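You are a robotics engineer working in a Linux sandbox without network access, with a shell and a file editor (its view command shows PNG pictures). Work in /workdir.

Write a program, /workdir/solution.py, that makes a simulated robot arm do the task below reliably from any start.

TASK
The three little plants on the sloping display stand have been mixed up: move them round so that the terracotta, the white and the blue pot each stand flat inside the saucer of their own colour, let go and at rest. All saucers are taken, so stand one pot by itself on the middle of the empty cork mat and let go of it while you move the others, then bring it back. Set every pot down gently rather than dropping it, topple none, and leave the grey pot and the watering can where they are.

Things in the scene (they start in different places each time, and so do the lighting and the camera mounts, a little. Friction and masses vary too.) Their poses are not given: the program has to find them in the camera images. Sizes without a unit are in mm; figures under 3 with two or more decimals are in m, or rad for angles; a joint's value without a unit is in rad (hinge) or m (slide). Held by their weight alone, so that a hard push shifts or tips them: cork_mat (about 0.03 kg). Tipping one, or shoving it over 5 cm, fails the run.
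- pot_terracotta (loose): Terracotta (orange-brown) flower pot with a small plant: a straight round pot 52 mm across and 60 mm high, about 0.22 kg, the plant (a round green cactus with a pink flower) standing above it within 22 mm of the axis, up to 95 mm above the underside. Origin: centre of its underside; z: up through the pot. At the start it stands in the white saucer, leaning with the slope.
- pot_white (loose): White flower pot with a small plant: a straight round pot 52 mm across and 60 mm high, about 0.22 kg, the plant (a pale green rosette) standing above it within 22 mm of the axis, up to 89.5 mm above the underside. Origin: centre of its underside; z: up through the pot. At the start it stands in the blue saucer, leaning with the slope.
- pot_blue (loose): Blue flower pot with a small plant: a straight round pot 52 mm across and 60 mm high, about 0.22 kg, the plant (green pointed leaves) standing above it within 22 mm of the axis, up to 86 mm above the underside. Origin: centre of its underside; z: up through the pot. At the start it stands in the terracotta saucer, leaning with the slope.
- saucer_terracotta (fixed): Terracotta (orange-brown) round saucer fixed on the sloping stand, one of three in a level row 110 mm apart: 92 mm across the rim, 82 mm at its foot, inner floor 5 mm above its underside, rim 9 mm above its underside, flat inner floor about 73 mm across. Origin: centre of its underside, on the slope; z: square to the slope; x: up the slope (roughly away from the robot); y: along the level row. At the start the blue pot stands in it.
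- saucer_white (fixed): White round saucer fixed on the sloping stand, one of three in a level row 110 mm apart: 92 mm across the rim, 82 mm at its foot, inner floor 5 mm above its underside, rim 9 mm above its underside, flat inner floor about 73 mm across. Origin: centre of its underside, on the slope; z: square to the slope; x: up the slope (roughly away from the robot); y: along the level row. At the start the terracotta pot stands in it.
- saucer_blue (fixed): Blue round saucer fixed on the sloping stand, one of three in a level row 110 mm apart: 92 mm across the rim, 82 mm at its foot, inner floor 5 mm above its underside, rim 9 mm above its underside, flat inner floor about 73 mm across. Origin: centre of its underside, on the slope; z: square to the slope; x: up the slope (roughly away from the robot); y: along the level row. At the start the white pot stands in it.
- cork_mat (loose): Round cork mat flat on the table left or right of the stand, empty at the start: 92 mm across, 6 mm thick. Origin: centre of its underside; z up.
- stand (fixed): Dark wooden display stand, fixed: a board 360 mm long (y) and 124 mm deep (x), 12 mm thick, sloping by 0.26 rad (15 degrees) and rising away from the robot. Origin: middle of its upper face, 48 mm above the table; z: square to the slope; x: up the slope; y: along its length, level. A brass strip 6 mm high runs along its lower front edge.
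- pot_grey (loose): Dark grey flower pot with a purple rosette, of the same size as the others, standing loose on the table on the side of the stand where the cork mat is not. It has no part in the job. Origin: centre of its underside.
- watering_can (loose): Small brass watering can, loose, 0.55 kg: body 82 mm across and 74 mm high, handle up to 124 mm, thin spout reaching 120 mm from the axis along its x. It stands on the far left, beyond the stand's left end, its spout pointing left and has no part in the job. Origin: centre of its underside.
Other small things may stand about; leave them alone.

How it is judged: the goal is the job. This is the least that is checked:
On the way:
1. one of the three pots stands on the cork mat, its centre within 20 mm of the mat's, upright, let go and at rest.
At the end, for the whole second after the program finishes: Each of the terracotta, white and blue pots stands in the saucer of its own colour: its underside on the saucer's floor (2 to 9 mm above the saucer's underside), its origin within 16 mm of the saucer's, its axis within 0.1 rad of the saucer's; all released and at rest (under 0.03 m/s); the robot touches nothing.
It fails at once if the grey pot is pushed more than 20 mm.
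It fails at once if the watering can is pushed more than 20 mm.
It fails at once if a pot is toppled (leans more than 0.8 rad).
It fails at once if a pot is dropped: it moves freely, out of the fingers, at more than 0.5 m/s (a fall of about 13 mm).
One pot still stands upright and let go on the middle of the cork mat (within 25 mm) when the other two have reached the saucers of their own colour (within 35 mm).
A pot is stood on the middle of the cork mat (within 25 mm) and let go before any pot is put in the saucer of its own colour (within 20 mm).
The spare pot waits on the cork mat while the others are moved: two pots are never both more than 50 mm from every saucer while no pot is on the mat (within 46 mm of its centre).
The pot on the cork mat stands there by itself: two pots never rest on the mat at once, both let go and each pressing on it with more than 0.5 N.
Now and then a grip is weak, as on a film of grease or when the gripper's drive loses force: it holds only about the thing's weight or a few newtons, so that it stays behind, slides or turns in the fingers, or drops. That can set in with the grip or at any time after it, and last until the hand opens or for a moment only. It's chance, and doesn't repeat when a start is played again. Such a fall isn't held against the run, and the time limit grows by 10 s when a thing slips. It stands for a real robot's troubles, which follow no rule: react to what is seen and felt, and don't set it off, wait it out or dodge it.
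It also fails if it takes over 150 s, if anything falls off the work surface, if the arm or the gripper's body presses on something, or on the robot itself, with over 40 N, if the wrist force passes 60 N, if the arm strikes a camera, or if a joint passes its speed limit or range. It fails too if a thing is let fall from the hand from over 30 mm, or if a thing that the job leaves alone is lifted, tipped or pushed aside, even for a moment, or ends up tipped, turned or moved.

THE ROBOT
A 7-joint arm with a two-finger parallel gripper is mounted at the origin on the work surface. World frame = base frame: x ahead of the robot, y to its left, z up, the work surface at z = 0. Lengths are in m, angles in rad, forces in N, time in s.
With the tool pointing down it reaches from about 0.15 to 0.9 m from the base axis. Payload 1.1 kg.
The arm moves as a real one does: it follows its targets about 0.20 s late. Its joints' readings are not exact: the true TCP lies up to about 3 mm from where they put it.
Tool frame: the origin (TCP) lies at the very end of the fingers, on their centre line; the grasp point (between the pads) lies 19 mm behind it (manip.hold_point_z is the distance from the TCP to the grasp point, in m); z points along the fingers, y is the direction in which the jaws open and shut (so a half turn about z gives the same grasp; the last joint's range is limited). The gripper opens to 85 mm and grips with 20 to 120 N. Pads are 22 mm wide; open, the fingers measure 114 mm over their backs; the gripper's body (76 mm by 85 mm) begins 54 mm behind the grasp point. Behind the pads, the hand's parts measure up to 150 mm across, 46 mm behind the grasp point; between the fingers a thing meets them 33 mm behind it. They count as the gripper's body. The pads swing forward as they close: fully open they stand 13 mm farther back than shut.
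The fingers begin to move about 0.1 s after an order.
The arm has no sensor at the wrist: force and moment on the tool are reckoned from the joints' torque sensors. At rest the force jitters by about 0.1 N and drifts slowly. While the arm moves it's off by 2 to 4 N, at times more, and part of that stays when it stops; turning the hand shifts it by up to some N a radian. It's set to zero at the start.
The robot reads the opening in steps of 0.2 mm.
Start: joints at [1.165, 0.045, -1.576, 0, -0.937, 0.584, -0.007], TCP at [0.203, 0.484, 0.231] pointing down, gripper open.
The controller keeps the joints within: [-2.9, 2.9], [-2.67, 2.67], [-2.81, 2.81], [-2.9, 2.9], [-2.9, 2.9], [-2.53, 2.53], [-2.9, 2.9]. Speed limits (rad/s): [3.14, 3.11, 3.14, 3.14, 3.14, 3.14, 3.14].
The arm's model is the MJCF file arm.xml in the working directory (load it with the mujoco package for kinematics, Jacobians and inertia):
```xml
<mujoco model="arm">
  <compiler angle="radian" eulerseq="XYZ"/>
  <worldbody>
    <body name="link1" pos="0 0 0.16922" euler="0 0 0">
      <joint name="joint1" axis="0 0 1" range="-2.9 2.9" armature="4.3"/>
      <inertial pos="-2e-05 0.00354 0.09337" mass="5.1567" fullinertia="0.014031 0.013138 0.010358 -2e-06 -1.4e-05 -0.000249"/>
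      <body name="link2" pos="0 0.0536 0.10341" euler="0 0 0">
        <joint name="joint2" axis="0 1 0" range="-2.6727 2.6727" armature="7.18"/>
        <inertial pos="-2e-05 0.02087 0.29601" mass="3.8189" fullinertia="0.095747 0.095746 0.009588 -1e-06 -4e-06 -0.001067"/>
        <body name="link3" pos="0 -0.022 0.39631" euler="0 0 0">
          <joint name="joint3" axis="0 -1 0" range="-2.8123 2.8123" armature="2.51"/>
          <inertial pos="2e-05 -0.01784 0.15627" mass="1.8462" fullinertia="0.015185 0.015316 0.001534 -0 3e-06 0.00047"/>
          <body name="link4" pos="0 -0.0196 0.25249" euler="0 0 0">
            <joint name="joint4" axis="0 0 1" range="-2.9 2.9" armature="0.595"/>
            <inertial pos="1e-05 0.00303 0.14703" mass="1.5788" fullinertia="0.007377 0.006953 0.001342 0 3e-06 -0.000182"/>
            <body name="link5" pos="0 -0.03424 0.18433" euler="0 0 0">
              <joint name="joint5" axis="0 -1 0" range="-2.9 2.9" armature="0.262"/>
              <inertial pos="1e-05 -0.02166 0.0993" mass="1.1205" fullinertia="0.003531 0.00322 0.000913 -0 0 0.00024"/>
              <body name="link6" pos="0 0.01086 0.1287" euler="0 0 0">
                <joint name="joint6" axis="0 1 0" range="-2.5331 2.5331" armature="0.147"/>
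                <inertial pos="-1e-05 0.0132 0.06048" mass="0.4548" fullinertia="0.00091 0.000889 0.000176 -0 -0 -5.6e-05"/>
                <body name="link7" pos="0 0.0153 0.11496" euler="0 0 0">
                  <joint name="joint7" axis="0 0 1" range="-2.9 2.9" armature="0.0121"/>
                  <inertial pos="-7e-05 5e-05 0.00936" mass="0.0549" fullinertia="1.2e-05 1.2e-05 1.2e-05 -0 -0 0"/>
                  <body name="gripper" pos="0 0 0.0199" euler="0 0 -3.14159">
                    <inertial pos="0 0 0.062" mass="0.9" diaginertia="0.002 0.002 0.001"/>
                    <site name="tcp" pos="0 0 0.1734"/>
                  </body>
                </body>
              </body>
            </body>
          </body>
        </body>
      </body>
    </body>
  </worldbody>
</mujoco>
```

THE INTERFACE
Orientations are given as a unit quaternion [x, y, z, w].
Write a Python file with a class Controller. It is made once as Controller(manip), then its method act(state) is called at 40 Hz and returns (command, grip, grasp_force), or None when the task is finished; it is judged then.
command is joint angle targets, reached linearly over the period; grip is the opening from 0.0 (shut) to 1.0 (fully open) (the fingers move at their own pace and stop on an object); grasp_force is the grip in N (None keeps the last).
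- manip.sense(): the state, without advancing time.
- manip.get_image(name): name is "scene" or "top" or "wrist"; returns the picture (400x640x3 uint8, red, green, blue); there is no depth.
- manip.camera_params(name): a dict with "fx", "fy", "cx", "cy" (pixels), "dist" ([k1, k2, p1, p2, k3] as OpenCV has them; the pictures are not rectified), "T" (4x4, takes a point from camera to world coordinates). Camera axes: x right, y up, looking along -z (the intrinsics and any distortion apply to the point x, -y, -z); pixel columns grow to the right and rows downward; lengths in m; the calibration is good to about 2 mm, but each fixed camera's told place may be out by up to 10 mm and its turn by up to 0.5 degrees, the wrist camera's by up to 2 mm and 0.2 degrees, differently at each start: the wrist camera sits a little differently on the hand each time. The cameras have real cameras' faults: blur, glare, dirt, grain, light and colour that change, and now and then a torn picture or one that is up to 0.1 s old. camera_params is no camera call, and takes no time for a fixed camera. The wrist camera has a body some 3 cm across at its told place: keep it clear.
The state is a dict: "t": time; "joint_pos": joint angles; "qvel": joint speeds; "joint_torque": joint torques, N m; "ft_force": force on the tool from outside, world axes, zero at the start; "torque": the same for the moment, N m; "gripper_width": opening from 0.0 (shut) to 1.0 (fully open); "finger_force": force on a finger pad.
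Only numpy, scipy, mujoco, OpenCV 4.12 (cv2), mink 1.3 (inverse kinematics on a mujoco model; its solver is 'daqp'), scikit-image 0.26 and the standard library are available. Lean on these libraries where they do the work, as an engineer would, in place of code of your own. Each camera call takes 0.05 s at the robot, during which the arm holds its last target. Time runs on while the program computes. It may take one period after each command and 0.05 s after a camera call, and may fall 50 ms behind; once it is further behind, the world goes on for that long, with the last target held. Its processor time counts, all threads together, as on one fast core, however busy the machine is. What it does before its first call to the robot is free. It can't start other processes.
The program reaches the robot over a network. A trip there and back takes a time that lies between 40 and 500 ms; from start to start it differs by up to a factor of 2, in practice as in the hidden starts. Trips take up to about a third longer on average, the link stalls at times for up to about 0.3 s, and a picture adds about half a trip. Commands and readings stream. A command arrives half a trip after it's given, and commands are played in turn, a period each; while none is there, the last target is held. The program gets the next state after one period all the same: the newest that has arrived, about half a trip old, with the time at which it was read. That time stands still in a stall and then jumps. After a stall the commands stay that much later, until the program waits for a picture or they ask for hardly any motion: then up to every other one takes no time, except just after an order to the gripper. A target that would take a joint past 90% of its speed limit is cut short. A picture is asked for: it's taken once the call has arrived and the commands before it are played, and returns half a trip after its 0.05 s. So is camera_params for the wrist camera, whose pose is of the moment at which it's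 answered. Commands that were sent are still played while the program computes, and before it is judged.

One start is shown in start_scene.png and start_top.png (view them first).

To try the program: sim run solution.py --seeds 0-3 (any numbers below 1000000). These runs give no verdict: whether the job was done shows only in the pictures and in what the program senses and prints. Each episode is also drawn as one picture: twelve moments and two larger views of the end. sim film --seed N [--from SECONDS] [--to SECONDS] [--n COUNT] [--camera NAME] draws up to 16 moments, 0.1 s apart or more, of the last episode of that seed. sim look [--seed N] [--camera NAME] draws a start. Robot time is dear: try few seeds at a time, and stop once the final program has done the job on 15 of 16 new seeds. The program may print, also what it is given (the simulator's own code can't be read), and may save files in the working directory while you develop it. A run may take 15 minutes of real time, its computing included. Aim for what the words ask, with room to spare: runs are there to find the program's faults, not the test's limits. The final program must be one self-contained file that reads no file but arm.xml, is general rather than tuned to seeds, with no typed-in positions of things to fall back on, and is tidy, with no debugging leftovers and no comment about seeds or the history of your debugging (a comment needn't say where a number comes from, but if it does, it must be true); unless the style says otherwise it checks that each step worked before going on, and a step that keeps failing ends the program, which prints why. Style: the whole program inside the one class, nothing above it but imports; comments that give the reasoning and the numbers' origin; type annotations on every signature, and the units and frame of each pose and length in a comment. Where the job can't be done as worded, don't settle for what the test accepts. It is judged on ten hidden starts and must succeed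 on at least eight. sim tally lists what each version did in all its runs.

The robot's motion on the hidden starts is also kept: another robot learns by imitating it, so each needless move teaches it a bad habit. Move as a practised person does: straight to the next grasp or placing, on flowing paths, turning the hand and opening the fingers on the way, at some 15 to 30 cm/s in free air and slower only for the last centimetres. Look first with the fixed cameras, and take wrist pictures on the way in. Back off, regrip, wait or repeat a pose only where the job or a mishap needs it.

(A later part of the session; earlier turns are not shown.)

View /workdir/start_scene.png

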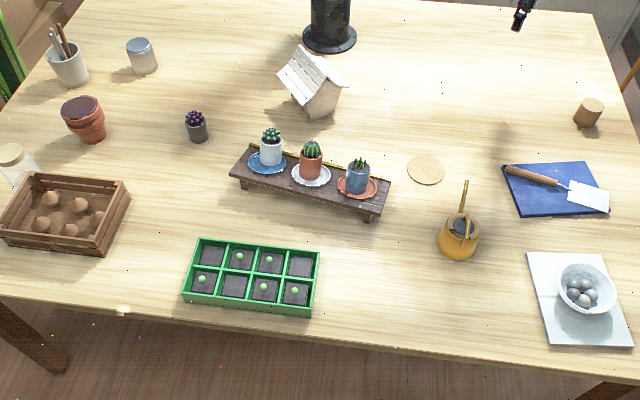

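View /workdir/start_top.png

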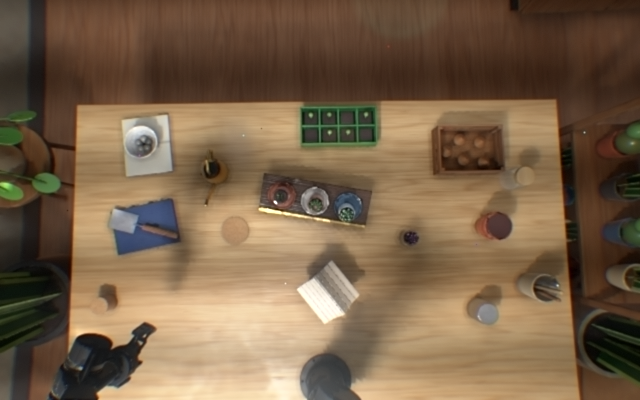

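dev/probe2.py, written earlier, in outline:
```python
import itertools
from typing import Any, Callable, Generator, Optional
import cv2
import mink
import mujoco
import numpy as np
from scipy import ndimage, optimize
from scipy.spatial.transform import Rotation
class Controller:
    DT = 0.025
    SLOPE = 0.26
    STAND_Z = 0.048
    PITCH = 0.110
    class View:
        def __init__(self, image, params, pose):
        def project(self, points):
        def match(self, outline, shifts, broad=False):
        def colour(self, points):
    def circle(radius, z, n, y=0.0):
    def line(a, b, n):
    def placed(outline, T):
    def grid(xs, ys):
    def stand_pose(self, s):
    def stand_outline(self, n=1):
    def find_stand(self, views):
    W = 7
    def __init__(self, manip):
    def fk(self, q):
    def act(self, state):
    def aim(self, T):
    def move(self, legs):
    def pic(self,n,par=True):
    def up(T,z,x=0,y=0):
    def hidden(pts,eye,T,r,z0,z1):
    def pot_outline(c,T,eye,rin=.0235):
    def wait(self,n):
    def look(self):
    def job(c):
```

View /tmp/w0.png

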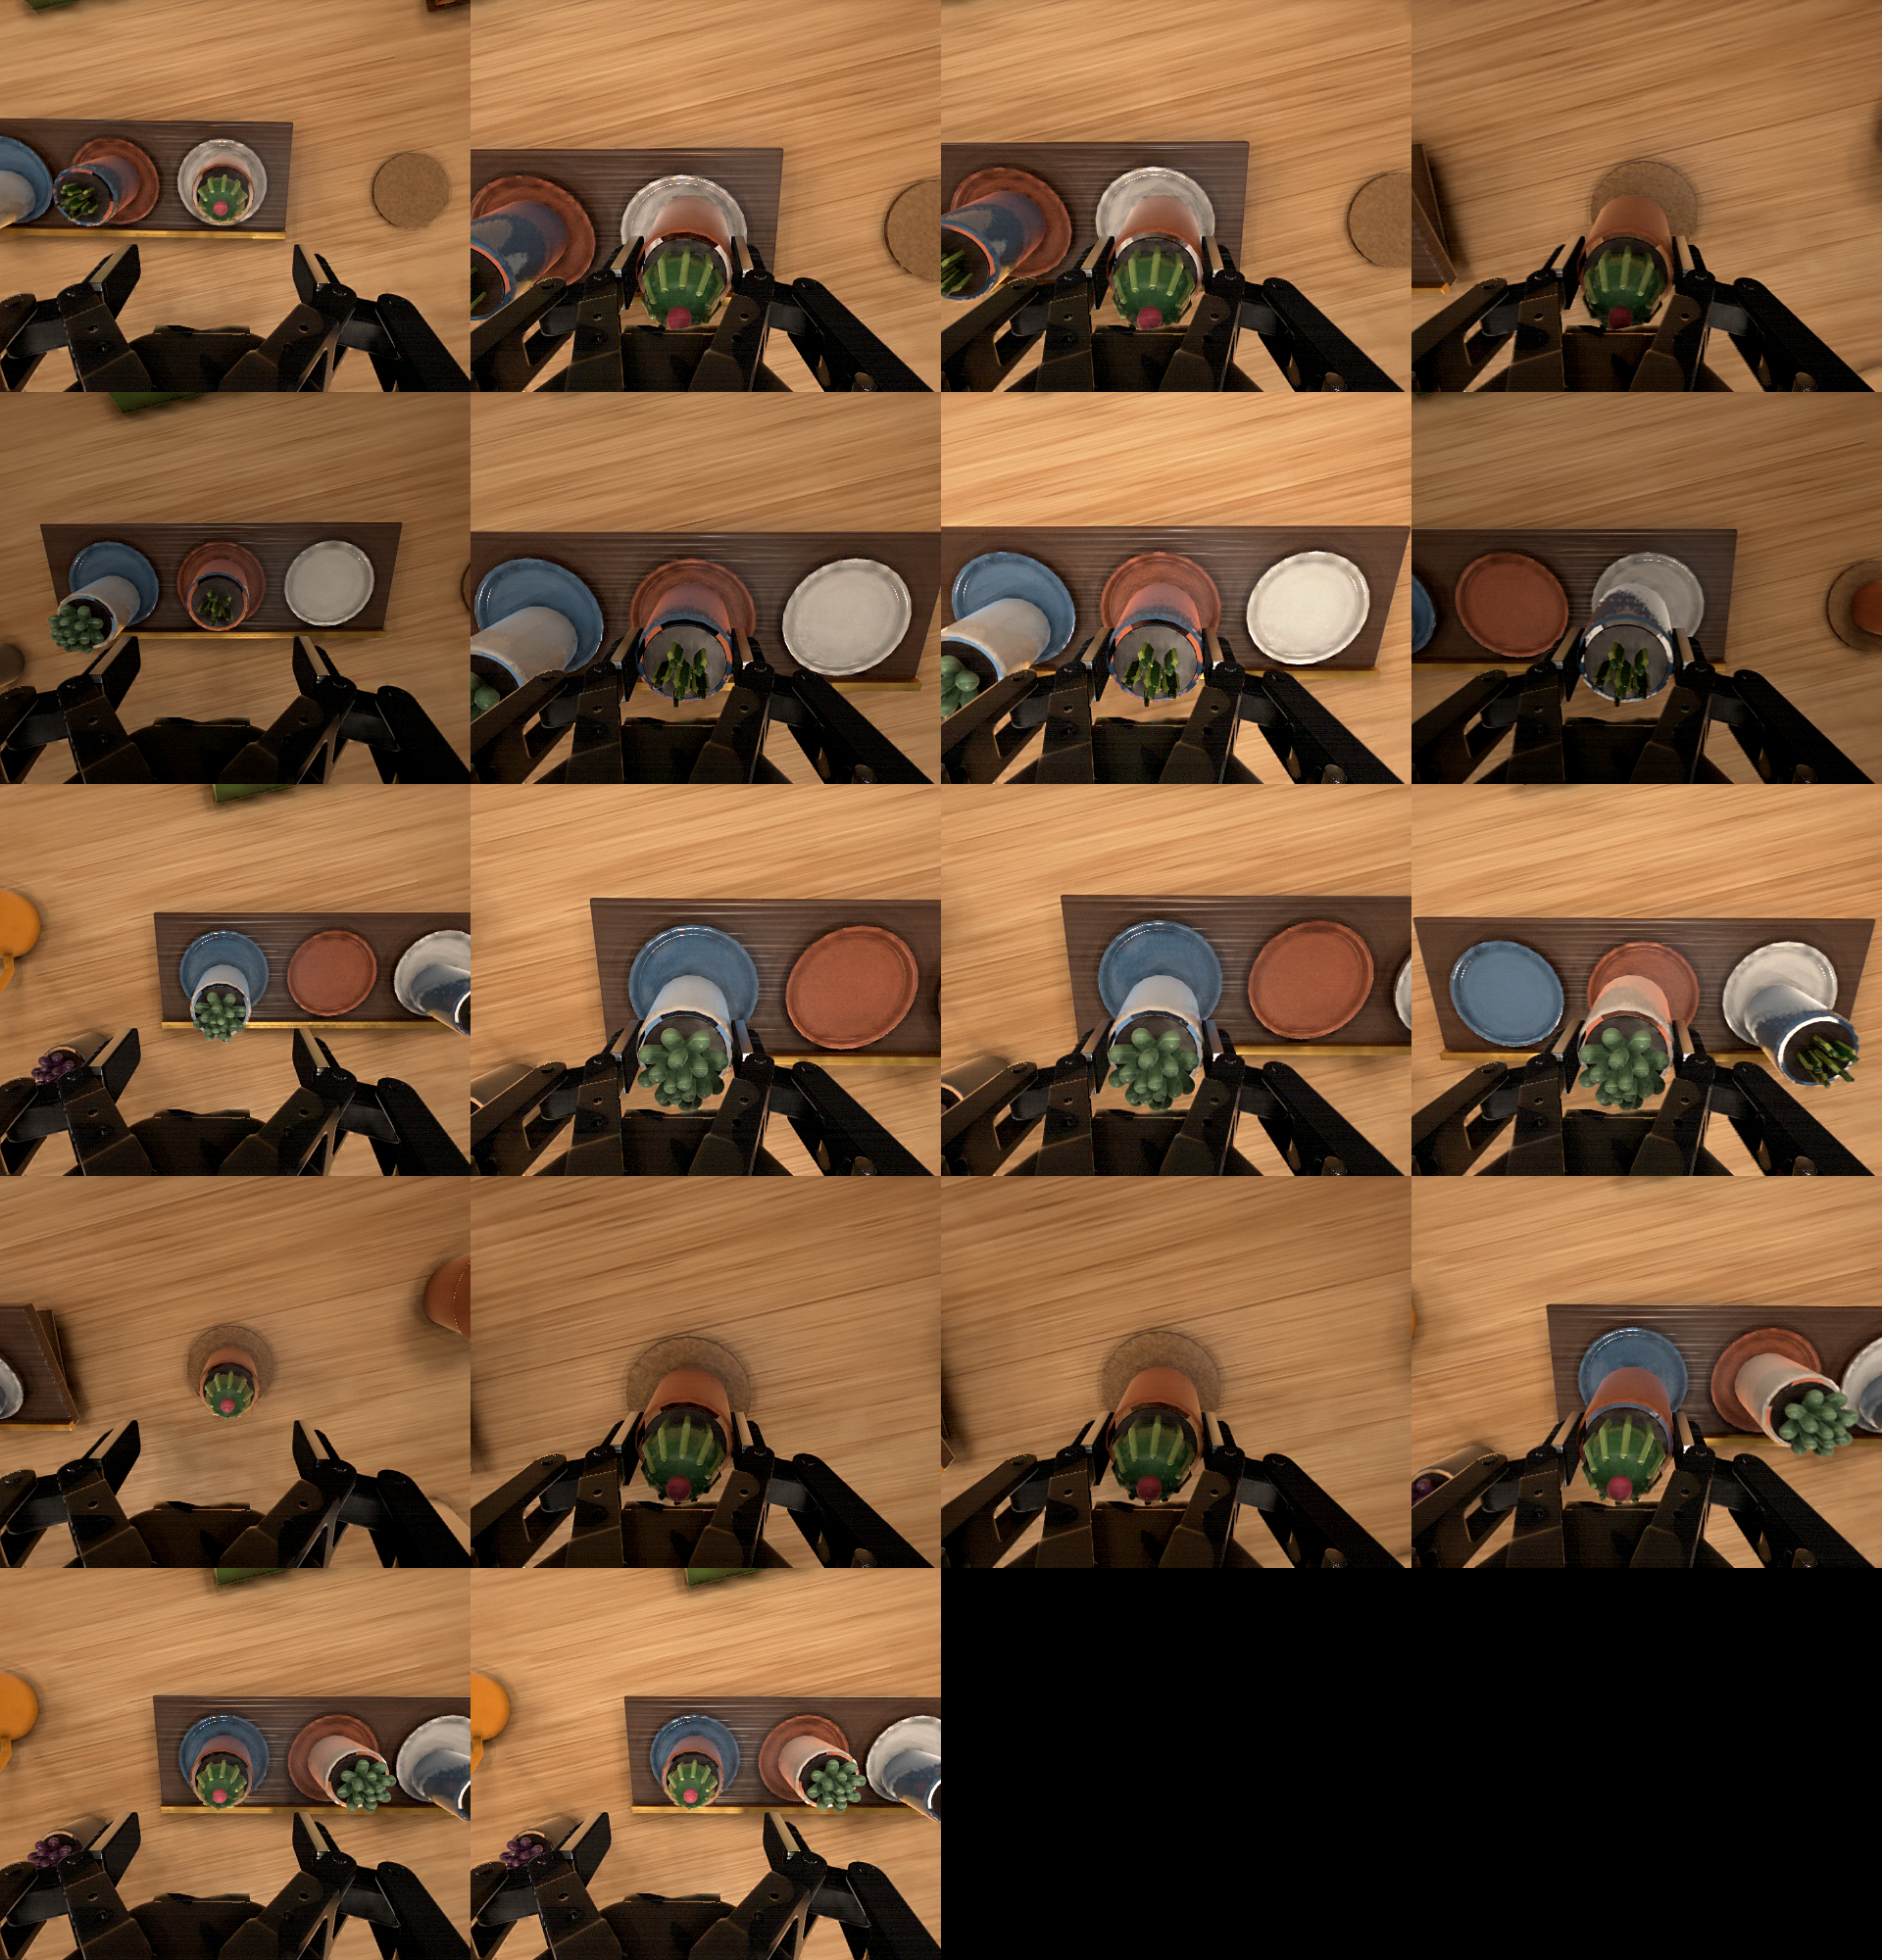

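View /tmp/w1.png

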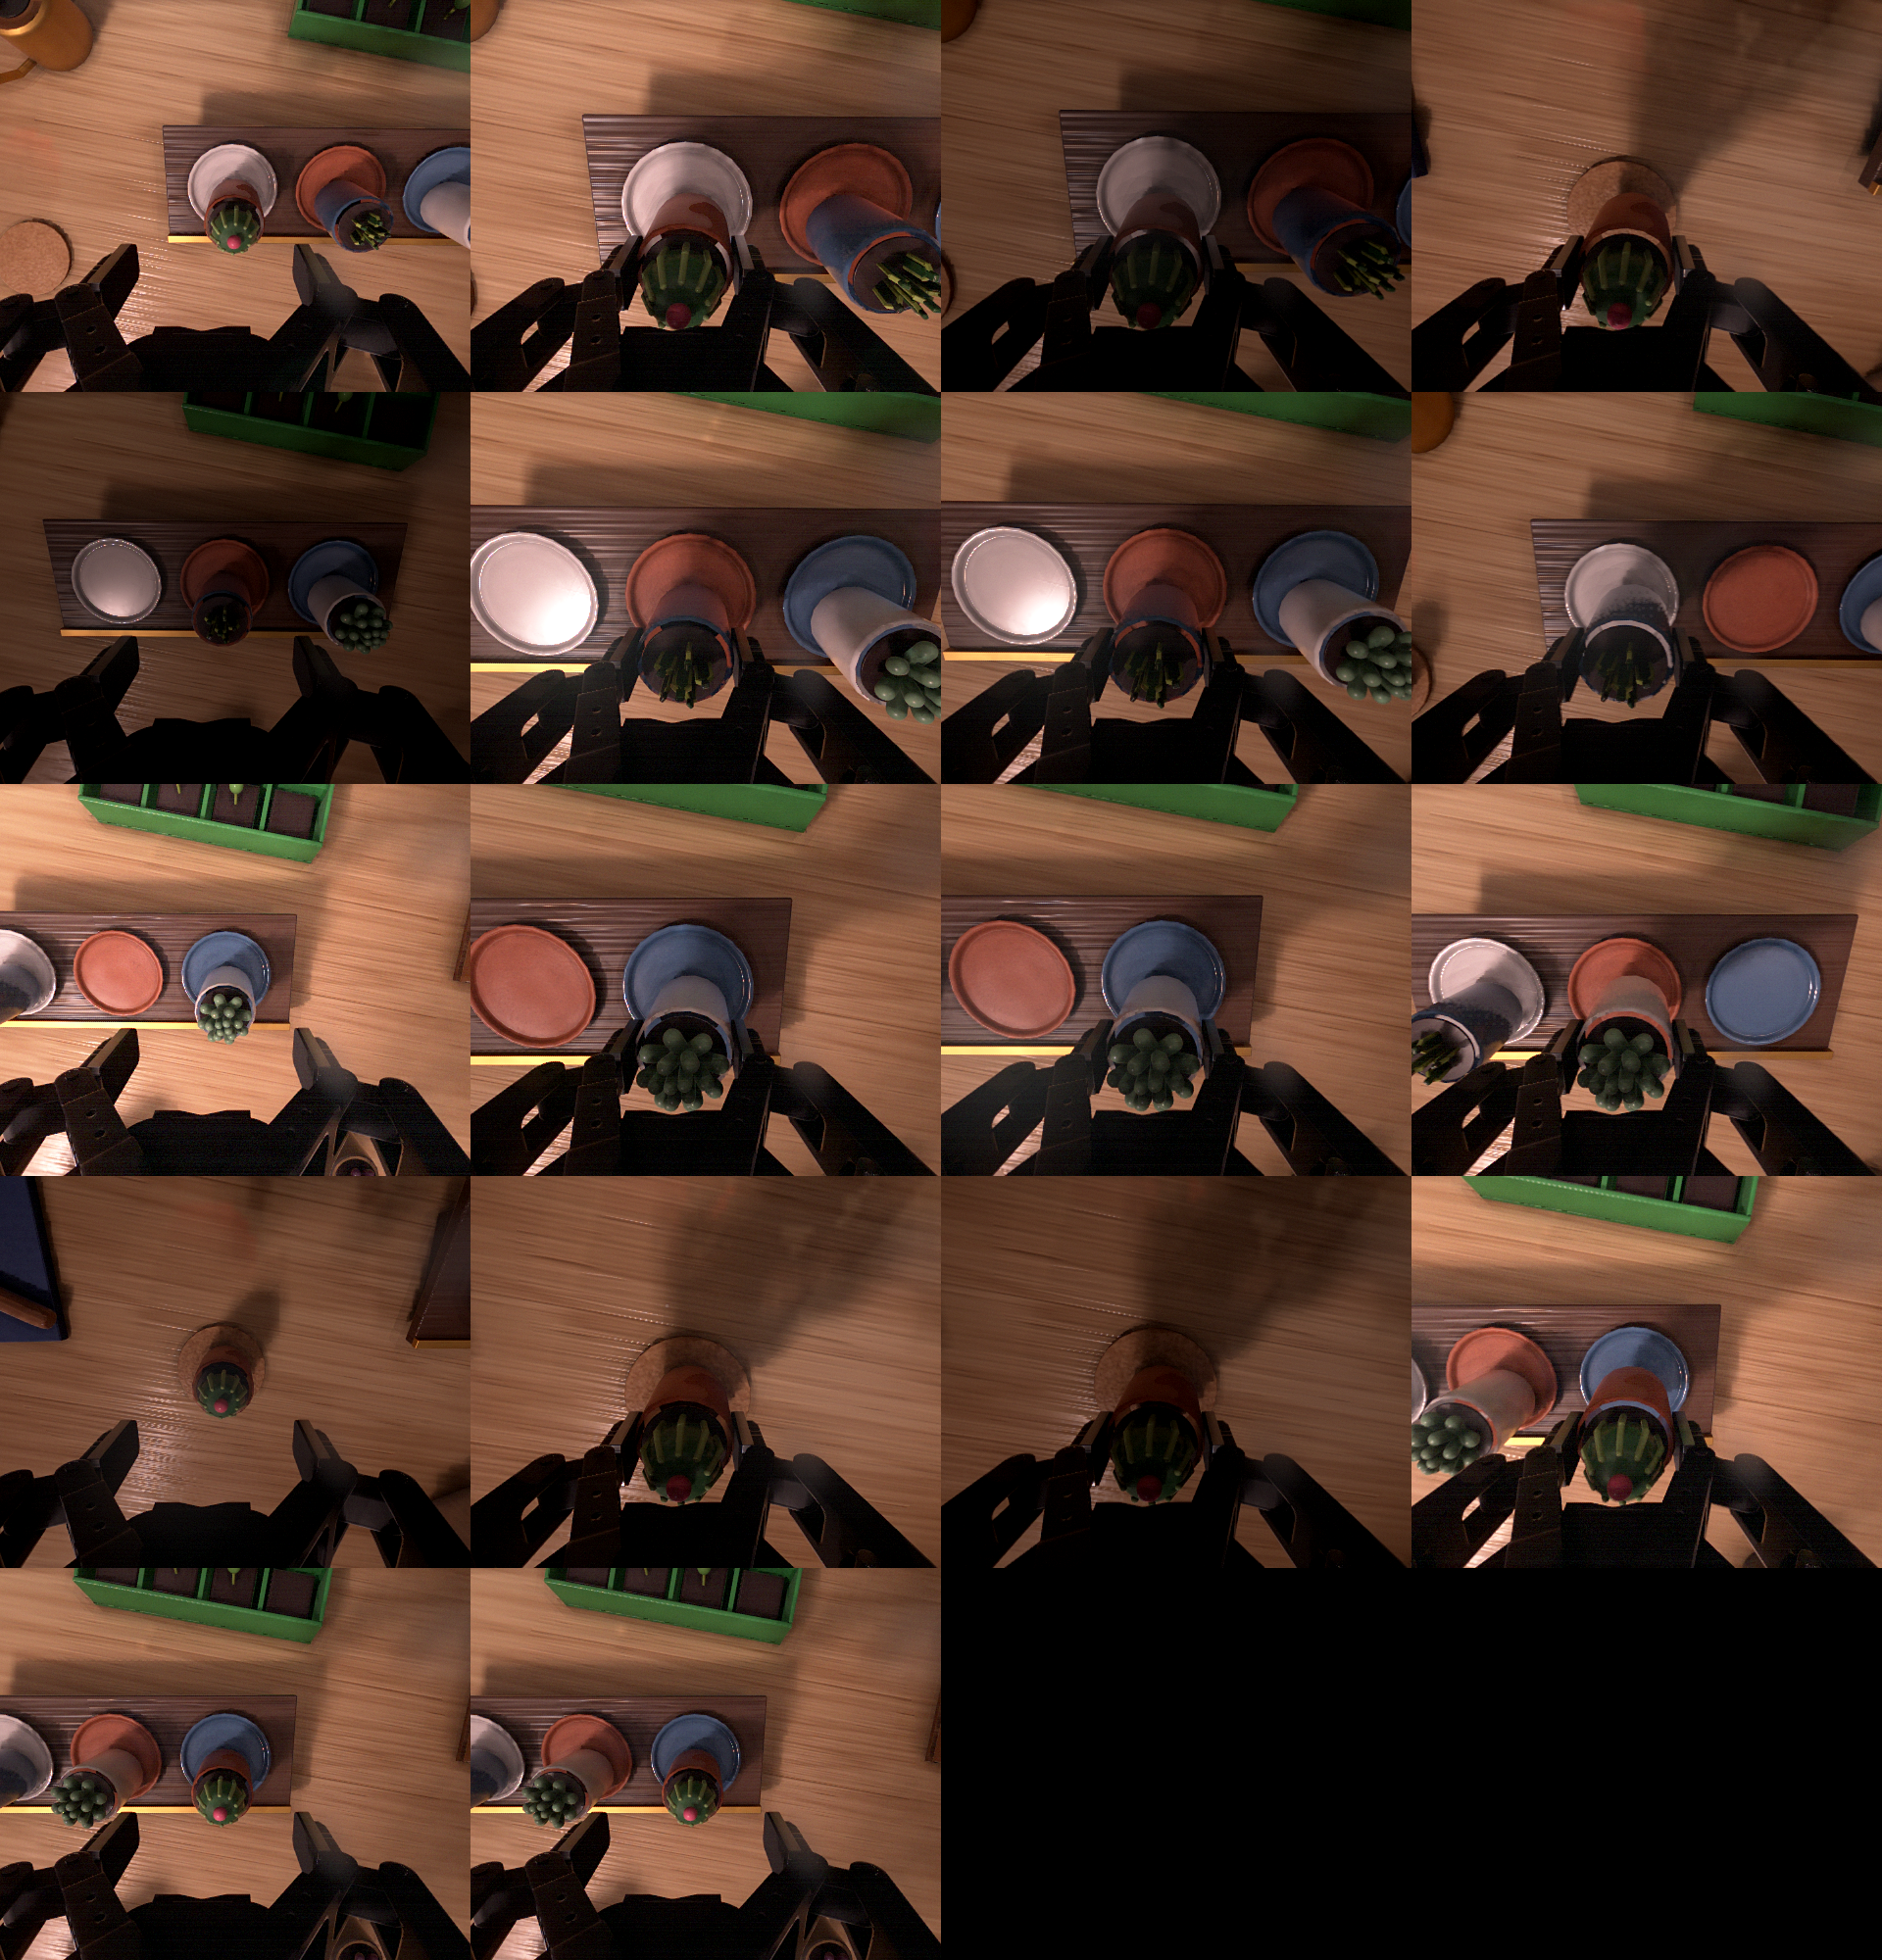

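```bash
cd /workdir/dev; cat > t5.py <<'E'
import os; os.chdir('/workdir')
from probe2 import *; import pickle,glob,time
np.set_printoptions(precision=1,suppress=True,linewidth=200)
c=Controller(None); F=np.diag([1.,-1,-1,1]); tiles=[]
for f,s0 in zip(sorted(glob.glob('data/p2*')),[(.56,0,-.228),(.616,-.008,.19)]):
    log,pics=pickle.load(open(f,'rb')); mount,wp=pics[2][1:3]; W=pics[3:]
    for i in (0,4,8,16,17):
        v=c.View(W[i][1],wp,c.fk(W[i][3]['joint_pos'])@mount)
        x,y=.062,.18
        o=np.vstack([c.line((x,-y,0),(x,y,0),30)]+[c.line((-x,s*y,0),(x,s*y,0),12) for s in(-1,1)]+[c.circle(.046,.008,48,k*.11) for k in(-1,0,1)])
        near=np.array(list(itertools.product(np.arange(-.005,.005,.0005),np.arange(-.005,.005,.0005),np.arange(-.004,.006,.001)))); turns=s0[2]+np.arange(-.015,.016,.005)
        m=np.array([v.match(c.placed(o,c.stand_pose((*s0[:2],t))),near) for t in turns]); a,b=np.unravel_index(m.argmax(),m.shape)
        S=c.stand_pose((*s0[:2],turns[a])); S[:3,3]+=near[b]; out=[]
        for k in(-1,0,1):
            T=c.up(S,.005,0,k*.11); g=c.grid(*[np.arange(-.02,.0201,.0005)]*2); m=v.match(c.pot_outline(T,v.eye),g@T[:3,:3].T); out.append('%s %.2f'%(g[m.argmax(),:2]*1e3,m.max()))
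        print(i,near[b]*1e3,out)
    for i in (1,2,3,5,6,7,9,10,11,13,14,15):
        v=c.View(W[i][1],wp,mount); t=time.process_time()
        sh=np.array([(x,y,z) for x in np.arange(-.008,.0081,.0005) for y in (-.002,-.001,0,.001,.002) for z in np.arange(-.006,.024,.001)]); tilts=np.arange(-.36,.37,.03); ms=[];os_=[]
        for a in tilts:
            T=np.eye(4);T[:3,:3]=Rotation.from_euler('y',a).as_matrix();T[2,3]=-.012;T=T@c.up(F,-.047)
            o=c.pot_outline(T,v.eye); o=o[(np.abs(o[:,1])<.022)|(o[:,2]>.005)]; os_.append(o)
            ms.append(v.match(o,sh))
        ms=np.array(ms);a,b=np.unravel_index(ms.argmax(),ms.shape)
        print('  ',i,'%.2f'%tilts[a],sh[b]*1e3,'%.2f'%ms.max(),'tilt>.1: %.2f'%ms[np.abs(tilts)>.1].max(),'dz>6: %.2f'%ms[:,sh[:,2]>.0065].max(),'%.2fs'%(time.process_time()-t))
        im=W[i][1]; big=cv2.resize(np.clip(im*(110/im.mean()),0,255).astype(np.uint8),None,fx=2,fy=2,interpolation=cv2.INTER_CUBIC)
        for u in (v.project(os_[a][:,:3]+sh[b])+.5)*2-.5: cv2.circle(big,(int(u[0]+.5),int(u[1]+.5)),1,(0,255,255),-1)
        tiles.append(big[360:700,450:750])
cv2.imwrite('/tmp/a.png',np.vstack([np.hstack(tiles[i:i+6]) for i in range(0,24,6)])[...,::-1])
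E
python t5.py
```

View /tmp/a.png

```text
0 [ 2. -2.  0.] ['[ 6. -4.] 0.40', '[1. 2.] 0.48', '[-16.    3.5] 0.55']
4 [0.5 1.  1. ] ['[ 3.  19.5] 0.21', '[2.5 0. ] 0.54', '[-16.    2.5] 0.55']
8 [0.5 0.5 2. ] ['[-15.  -1.] 0.50', '[ 7.  18.5] 0.17', '[-14.    1.5] 0.56']
16 [-0. -0.  2.] ['[-15.   -1.5] 0.51', '[-1.  -1.5] 0.57', '[-0.5 -0.5] 0.56']
17 [ 0.5 -0.   2. ] ['[-15.5  -1. ] 0.51', '[-1.5 -2. ] 0.57', '[-1.  -0.5] 0.56']
   1 0.00 [-3.  0. -6.] 0.46 tilt>.1: 0.36 dz>6: 0.41 0.53s
   2 0.03 [-6.5 -1.   3. ] 0.50 tilt>.1: 0.41 dz>6: 0.48 0.52s
   3 0.00 [-3.  0. -6.] 0.56 tilt>.1: 0.43 dz>6: 0.46 0.59s
   5 -0.03 [ 0.5  0.  -4. ] 0.58 tilt>.1: 0.42 dz>6: 0.50 0.61s
   6 -0.03 [ 1.  0. -5.] 0.62 tilt>.1: 0.48 dz>6: 0.52 0.61s
   7 0.00 [-0.5  0.  -6. ] 0.50 tilt>.1: 0.45 dz>6: 0.48 0.72s
   9 -0.03 [ 0.5  0.  -3. ] 0.69 tilt>.1: 0.63 dz>6: 0.64 0.56s
   10 -0.03 [ 0.5  0.  -3. ] 0.69 tilt>.1: 0.61 dz>6: 0.63 0.54s
   11 -0.03 [ 0.5  0.  -3. ] 0.67 tilt>.1: 0.57 dz>6: 0.63 0.64s
   13 -0.03 [ 1.  0. -4.] 0.55 tilt>.1: 0.50 dz>6: 0.50 0.63s
   14 -0.03 [ 1.  0. -4.] 0.60 tilt>.1: 0.51 dz>6: 0.51 0.61s
   15 0.03 [-3.5 -1.   4. ] 0.68 tilt>.1: 0.58 dz>6: 0.65 0.62s
0 [ 2. -0.  3.] ['[-16.  -3.] 0.57', '[-15.5  -1.5] 0.51', '[-13.5  -2. ] 0.43']
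4 [ 0.5 -0.5  2. ] ['[-16.  -3.] 0.55', '[-13.5   0.5] 0.41', '[ -2. -19.] 0.22']
8 [-0.  -0.5  2. ] ['[-14.5  -1.5] 0.52', '[  1. -19.] 0.21', '[-15.5   1. ] 0.46']
16 [-0.5 -0.   3. ] ['[-14.    0.5] 0.53', '[-16.   2.] 0.36', '[-15.5   1. ] 0.47']
17 [-1. -0.  2.] ['[-13.    0.5] 0.52', '[-15.5   2. ] 0.37', '[-15.5   1. ] 0.46']
   1 -0.03 [-0.5  0.  -3. ] 0.54 tilt>.1: 0.45 dz>6: 0.53 0.48s
   2 0.03 [-4.5 -1.   3. ] 0.56 tilt>.1: 0.45 dz>6: 0.52 0.48s
   3 0.03 [-5. -1.  4.] 0.60 tilt>.1: 0.40 dz>6: 0.57 0.50s
   5 -0.03 [-0.5  0.  -3. ] 0.53 tilt>.1: 0.43 dz>6: 0.49 0.45s
   6 -0.03 [-1.  0. -1.] 0.50 tilt>.1: 0.42 dz>6: 0.47 0.43s
   7 0.03 [-6. -1.  7.] 0.61 tilt>.1: 0.48 dz>6: 0.61 0.40s
   9 -0.03 [ 0.  0. -3.] 0.61 tilt>.1: 0.51 dz>6: 0.55 0.39s
   10 0.03 [-4. -1.  3.] 0.61 tilt>.1: 0.51 dz>6: 0.56 0.38s
   11 0.03 [-4. -1.  3.] 0.57 tilt>.1: 0.46 dz>6: 0.57 0.39s
   13 0.03 [-3. -1.  4.] 0.45 tilt>.1: 0.33 dz>6: 0.42 0.39s
   14 0.03 [-2. -1.  1.] 0.47 tilt>.1: 0.34 dz>6: 0.41 0.40s
   15 0.00 [ 0. -1. -4.] 0.70 tilt>.1: 0.58 dz>6: 0.67 0.44s
```

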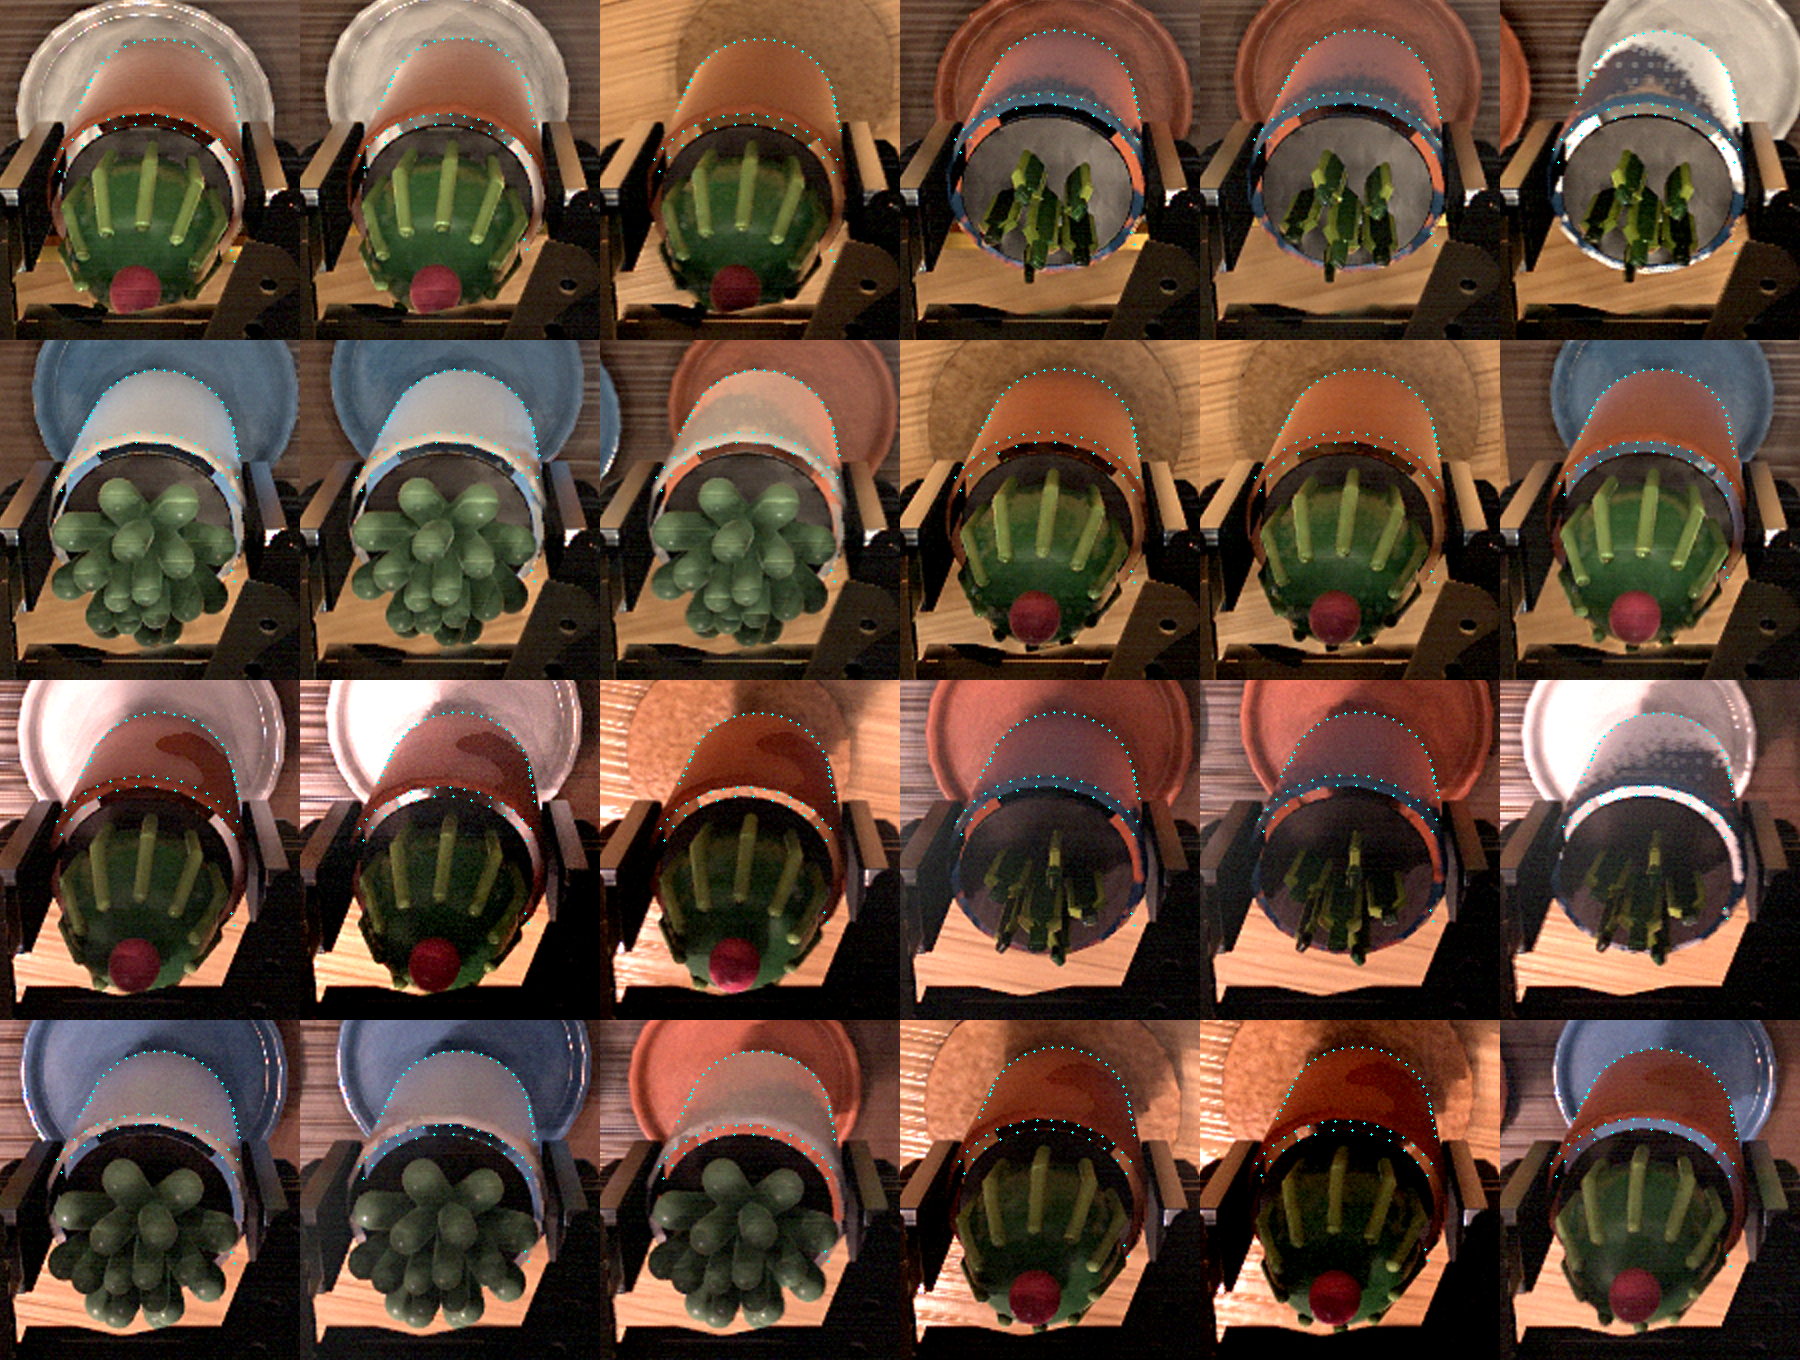

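```bash
cd /workdir/dev; cat > t6.py <<'E'
import os; os.chdir('/workdir')
from probe2 import *; import pickle,glob,time
np.set_printoptions(precision=2,suppress=True,linewidth=220)
c=Controller(None); F=np.diag([1.,-1,-1,1]); top=[];bot=[]
R=np.arange(.019,.0281,.0005)
for f in sorted(glob.glob('data/p2*')):
    log,pics=pickle.load(open(f,'rb')); mount,wp=pics[2][1:3]; W=pics[3:]
    for i0 in (1,5,9,13):
        vs=[c.View(W[i][1],wp,mount) for i in (i0,i0+1,i0+2)]
        T=c.up(F,-.035); u,w=np.round(vs[0].project(c.up(T,.072)[:3,3])).astype(int)
        g=[v.rgb@np.float32([-.75,1,-.25]) for v in vs]
        for k in(1,2):
            m=cv2.matchTemplate(g[k][w-100:w+60,u-60:u+60],g[0][w-32:w+32,u-36:u+36],cv2.TM_CCOEFF_NORMED); _,mx,_,loc=cv2.minMaxLoc(m); print(i0,k,'%.2f'%mx,loc[0]-24,loc[1]-68,end=' | ')
        print()
        sh=np.array([(x,y,0) for x in np.arange(-.004,.0041,.00025) for y in np.arange(-.003,.0031,.0005)])
        for v in vs:
            o=c.placed(c.circle(.0255,0,64),T); o=o[o[:,0]>.006]; b=sh[v.match(o,sh).argmax()]
            def prof(z):
                out=[]
                for r in R:
                    o=c.placed(c.circle(r,z,64),T); out.append(v.match(o[o[:,0]>r*.35],b[None])[0])
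                return out
            top.append(prof(.06)); print('   ',b*1e3,np.array(top[-1]))
print(R*1e3);print(np.mean(top,0))
im=W[5][1]; log,pics=pickle.load(open(sorted(glob.glob('data/p2*'))[0],'rb'))
cv2.imwrite('/tmp/a.png',cv2.resize(np.hstack([pics[3+i][1][170:330,230:370] for i in (5,9)]),None,fx=6,fy=6,interpolation=cv2.INTER_CUBIC)[...,::-1])
E
python t6.py
```

View /tmp/a.png

```text
1 1 0.99 0 0 | 1 2 0.96 0 0 | 
    [-3.75 -0.5   0.  ] [0.02 0.03 0.11 0.27 0.47 0.45 0.27 0.04 0.07 0.42 0.67 0.68 0.35 0.14 0.2  0.22 0.18 0.12 0.08]
    [-4. -1.  0.] [0.02 0.03 0.03 0.13 0.32 0.5  0.47 0.23 0.07 0.18 0.49 0.63 0.56 0.35 0.19 0.2  0.17 0.12 0.09]
    [-3.75 -0.5   0.  ] [0.01 0.01 0.06 0.26 0.6  0.72 0.54 0.15 0.02 0.21 0.45 0.47 0.22 0.08 0.17 0.22 0.18 0.1  0.05]
5 1 0.98 0 0 | 5 2 0.95 0 1 | 
    [-1.5 -0.5  0. ] [0.   0.01 0.12 0.36 0.57 0.62 0.48 0.2  0.03 0.18 0.58 0.75 0.55 0.18 0.18 0.28 0.29 0.21 0.15]
    [-1.5 -0.5  0. ] [0.01 0.01 0.1  0.33 0.54 0.58 0.45 0.23 0.05 0.14 0.54 0.75 0.61 0.23 0.16 0.27 0.29 0.21 0.14]
    [-1.25 -0.5   0.  ] [0.01 0.04 0.15 0.27 0.35 0.61 0.56 0.22 0.   0.17 0.47 0.61 0.43 0.2  0.26 0.33 0.26 0.14 0.1 ]
9 1 0.98 0 0 | 9 2 0.97 0 0 | 
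    [-1.25 -0.5   0.  ] [0.01 0.01 0.01 0.03 0.19 0.41 0.43 0.29 0.11 0.22 0.61 0.77 0.61 0.35 0.26 0.35 0.35 0.25 0.15]
    [-1.  -0.5  0. ] [0.01 0.01 0.01 0.04 0.24 0.4  0.36 0.19 0.08 0.31 0.69 0.74 0.51 0.27 0.32 0.4  0.34 0.22 0.15]
    [-1.  -0.5  0. ] [0.02 0.01 0.01 0.07 0.35 0.58 0.53 0.27 0.09 0.31 0.67 0.73 0.5  0.25 0.29 0.37 0.31 0.19 0.14]
13 1 0.99 0 0 | 13 2 0.97 0 0 | 
    [-1.  -0.5  0. ] [0.   0.   0.   0.07 0.27 0.42 0.37 0.17 0.01 0.11 0.43 0.58 0.51 0.25 0.14 0.19 0.18 0.14 0.16]
    [-0.75 -0.5   0.  ] [0.01 0.   0.02 0.14 0.41 0.52 0.34 0.08 0.   0.24 0.48 0.57 0.38 0.15 0.16 0.22 0.19 0.16 0.17]
    [-0.75 -0.5   0.  ] [0.02 0.01 0.   0.03 0.29 0.6  0.54 0.2  0.04 0.33 0.65 0.74 0.56 0.26 0.19 0.21 0.16 0.12 0.14]
1 1 0.97 0 0 | 1 2 0.95 0 0 | 
    [-2.25 -0.5   0.  ] [ 0.   -0.   -0.    0.04  0.22  0.4   0.37  0.14 -0.02  0.22  0.56  0.67  0.47  0.16  0.15  0.18  0.17  0.19  0.17]
    [-2.25 -0.5   0.  ] [-0.01 -0.01 -0.    0.05  0.3   0.55  0.56  0.31 -0.    0.09  0.43  0.61  0.48  0.2   0.12  0.12  0.1   0.1   0.08]
    [-2.25 -0.5   0.  ] [-0.    0.    0.01  0.14  0.51  0.76  0.76  0.51  0.1   0.11  0.43  0.6   0.49  0.23  0.08  0.06  0.05  0.07  0.07]
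5 1 0.98 0 0 | 5 2 0.98 0 0 | 
    [-1.75 -0.5   0.  ] [-0.   -0.    0.02  0.14  0.39  0.49  0.36  0.11  0.08  0.41  0.65  0.6   0.28  0.14  0.31  0.45  0.4   0.26  0.12]
    [-2.25 -0.5   0.  ] [-0.   -0.01 -0.01  0.01  0.17  0.43  0.51  0.36  0.06  0.06  0.43  0.67  0.61  0.29  0.11  0.22  0.31  0.3   0.23]
    [-2.25  0.    0.  ] [-0.01 -0.01  0.01  0.11  0.34  0.63  0.76  0.62  0.32  0.21  0.5   0.7   0.66  0.38  0.11  0.05  0.06  0.06  0.07]
9 1 0.92 0 0 | 9 2 0.90 0 0 | 
    [-1.5 -0.5  0. ] [0.   0.   0.   0.04 0.2  0.34 0.33 0.17 0.05 0.3  0.63 0.75 0.58 0.22 0.28 0.41 0.37 0.2  0.07]
    [-1.5 -0.5  0. ] [0.   0.01 0.01 0.05 0.27 0.47 0.47 0.27 0.08 0.24 0.57 0.71 0.56 0.23 0.29 0.4  0.34 0.18 0.08]
    [-1.5  0.   0. ] [0.   0.01 0.03 0.21 0.51 0.73 0.74 0.49 0.2  0.21 0.43 0.53 0.44 0.23 0.22 0.3  0.28 0.16 0.05]
13 1 0.98 0 0 | 13 2 0.95 0 -1 | 
    [-0.25 -1.    0.  ] [ 0.   -0.01 -0.01  0.04  0.19  0.32  0.28  0.15  0.03  0.16  0.43  0.56  0.48  0.25  0.1   0.07  0.1   0.16  0.18]
    [-0.25 -1.    0.  ] [ 0.    0.    0.    0.07  0.27  0.45  0.39  0.18 -0.02  0.09  0.36  0.51  0.45  0.25  0.1   0.07  0.11  0.16  0.18]
    [-0.5 -1.   0. ] [ 0.    0.   -0.    0.01  0.11  0.42  0.63  0.58  0.33  0.08  0.29  0.6   0.64  0.53  0.31  0.18  0.15  0.11  0.11]
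[19.  19.5 20.  20.5 21.  21.5 22.  22.5 23.  23.5 24.  24.5 25.  25.5 26.  26.5 27.  27.5 28. ]
[0.01 0.01 0.03 0.12 0.34 0.52 0.48 0.26 0.07 0.21 0.52 0.65 0.5  0.24 0.2  0.24 0.22 0.16 0.12]
```

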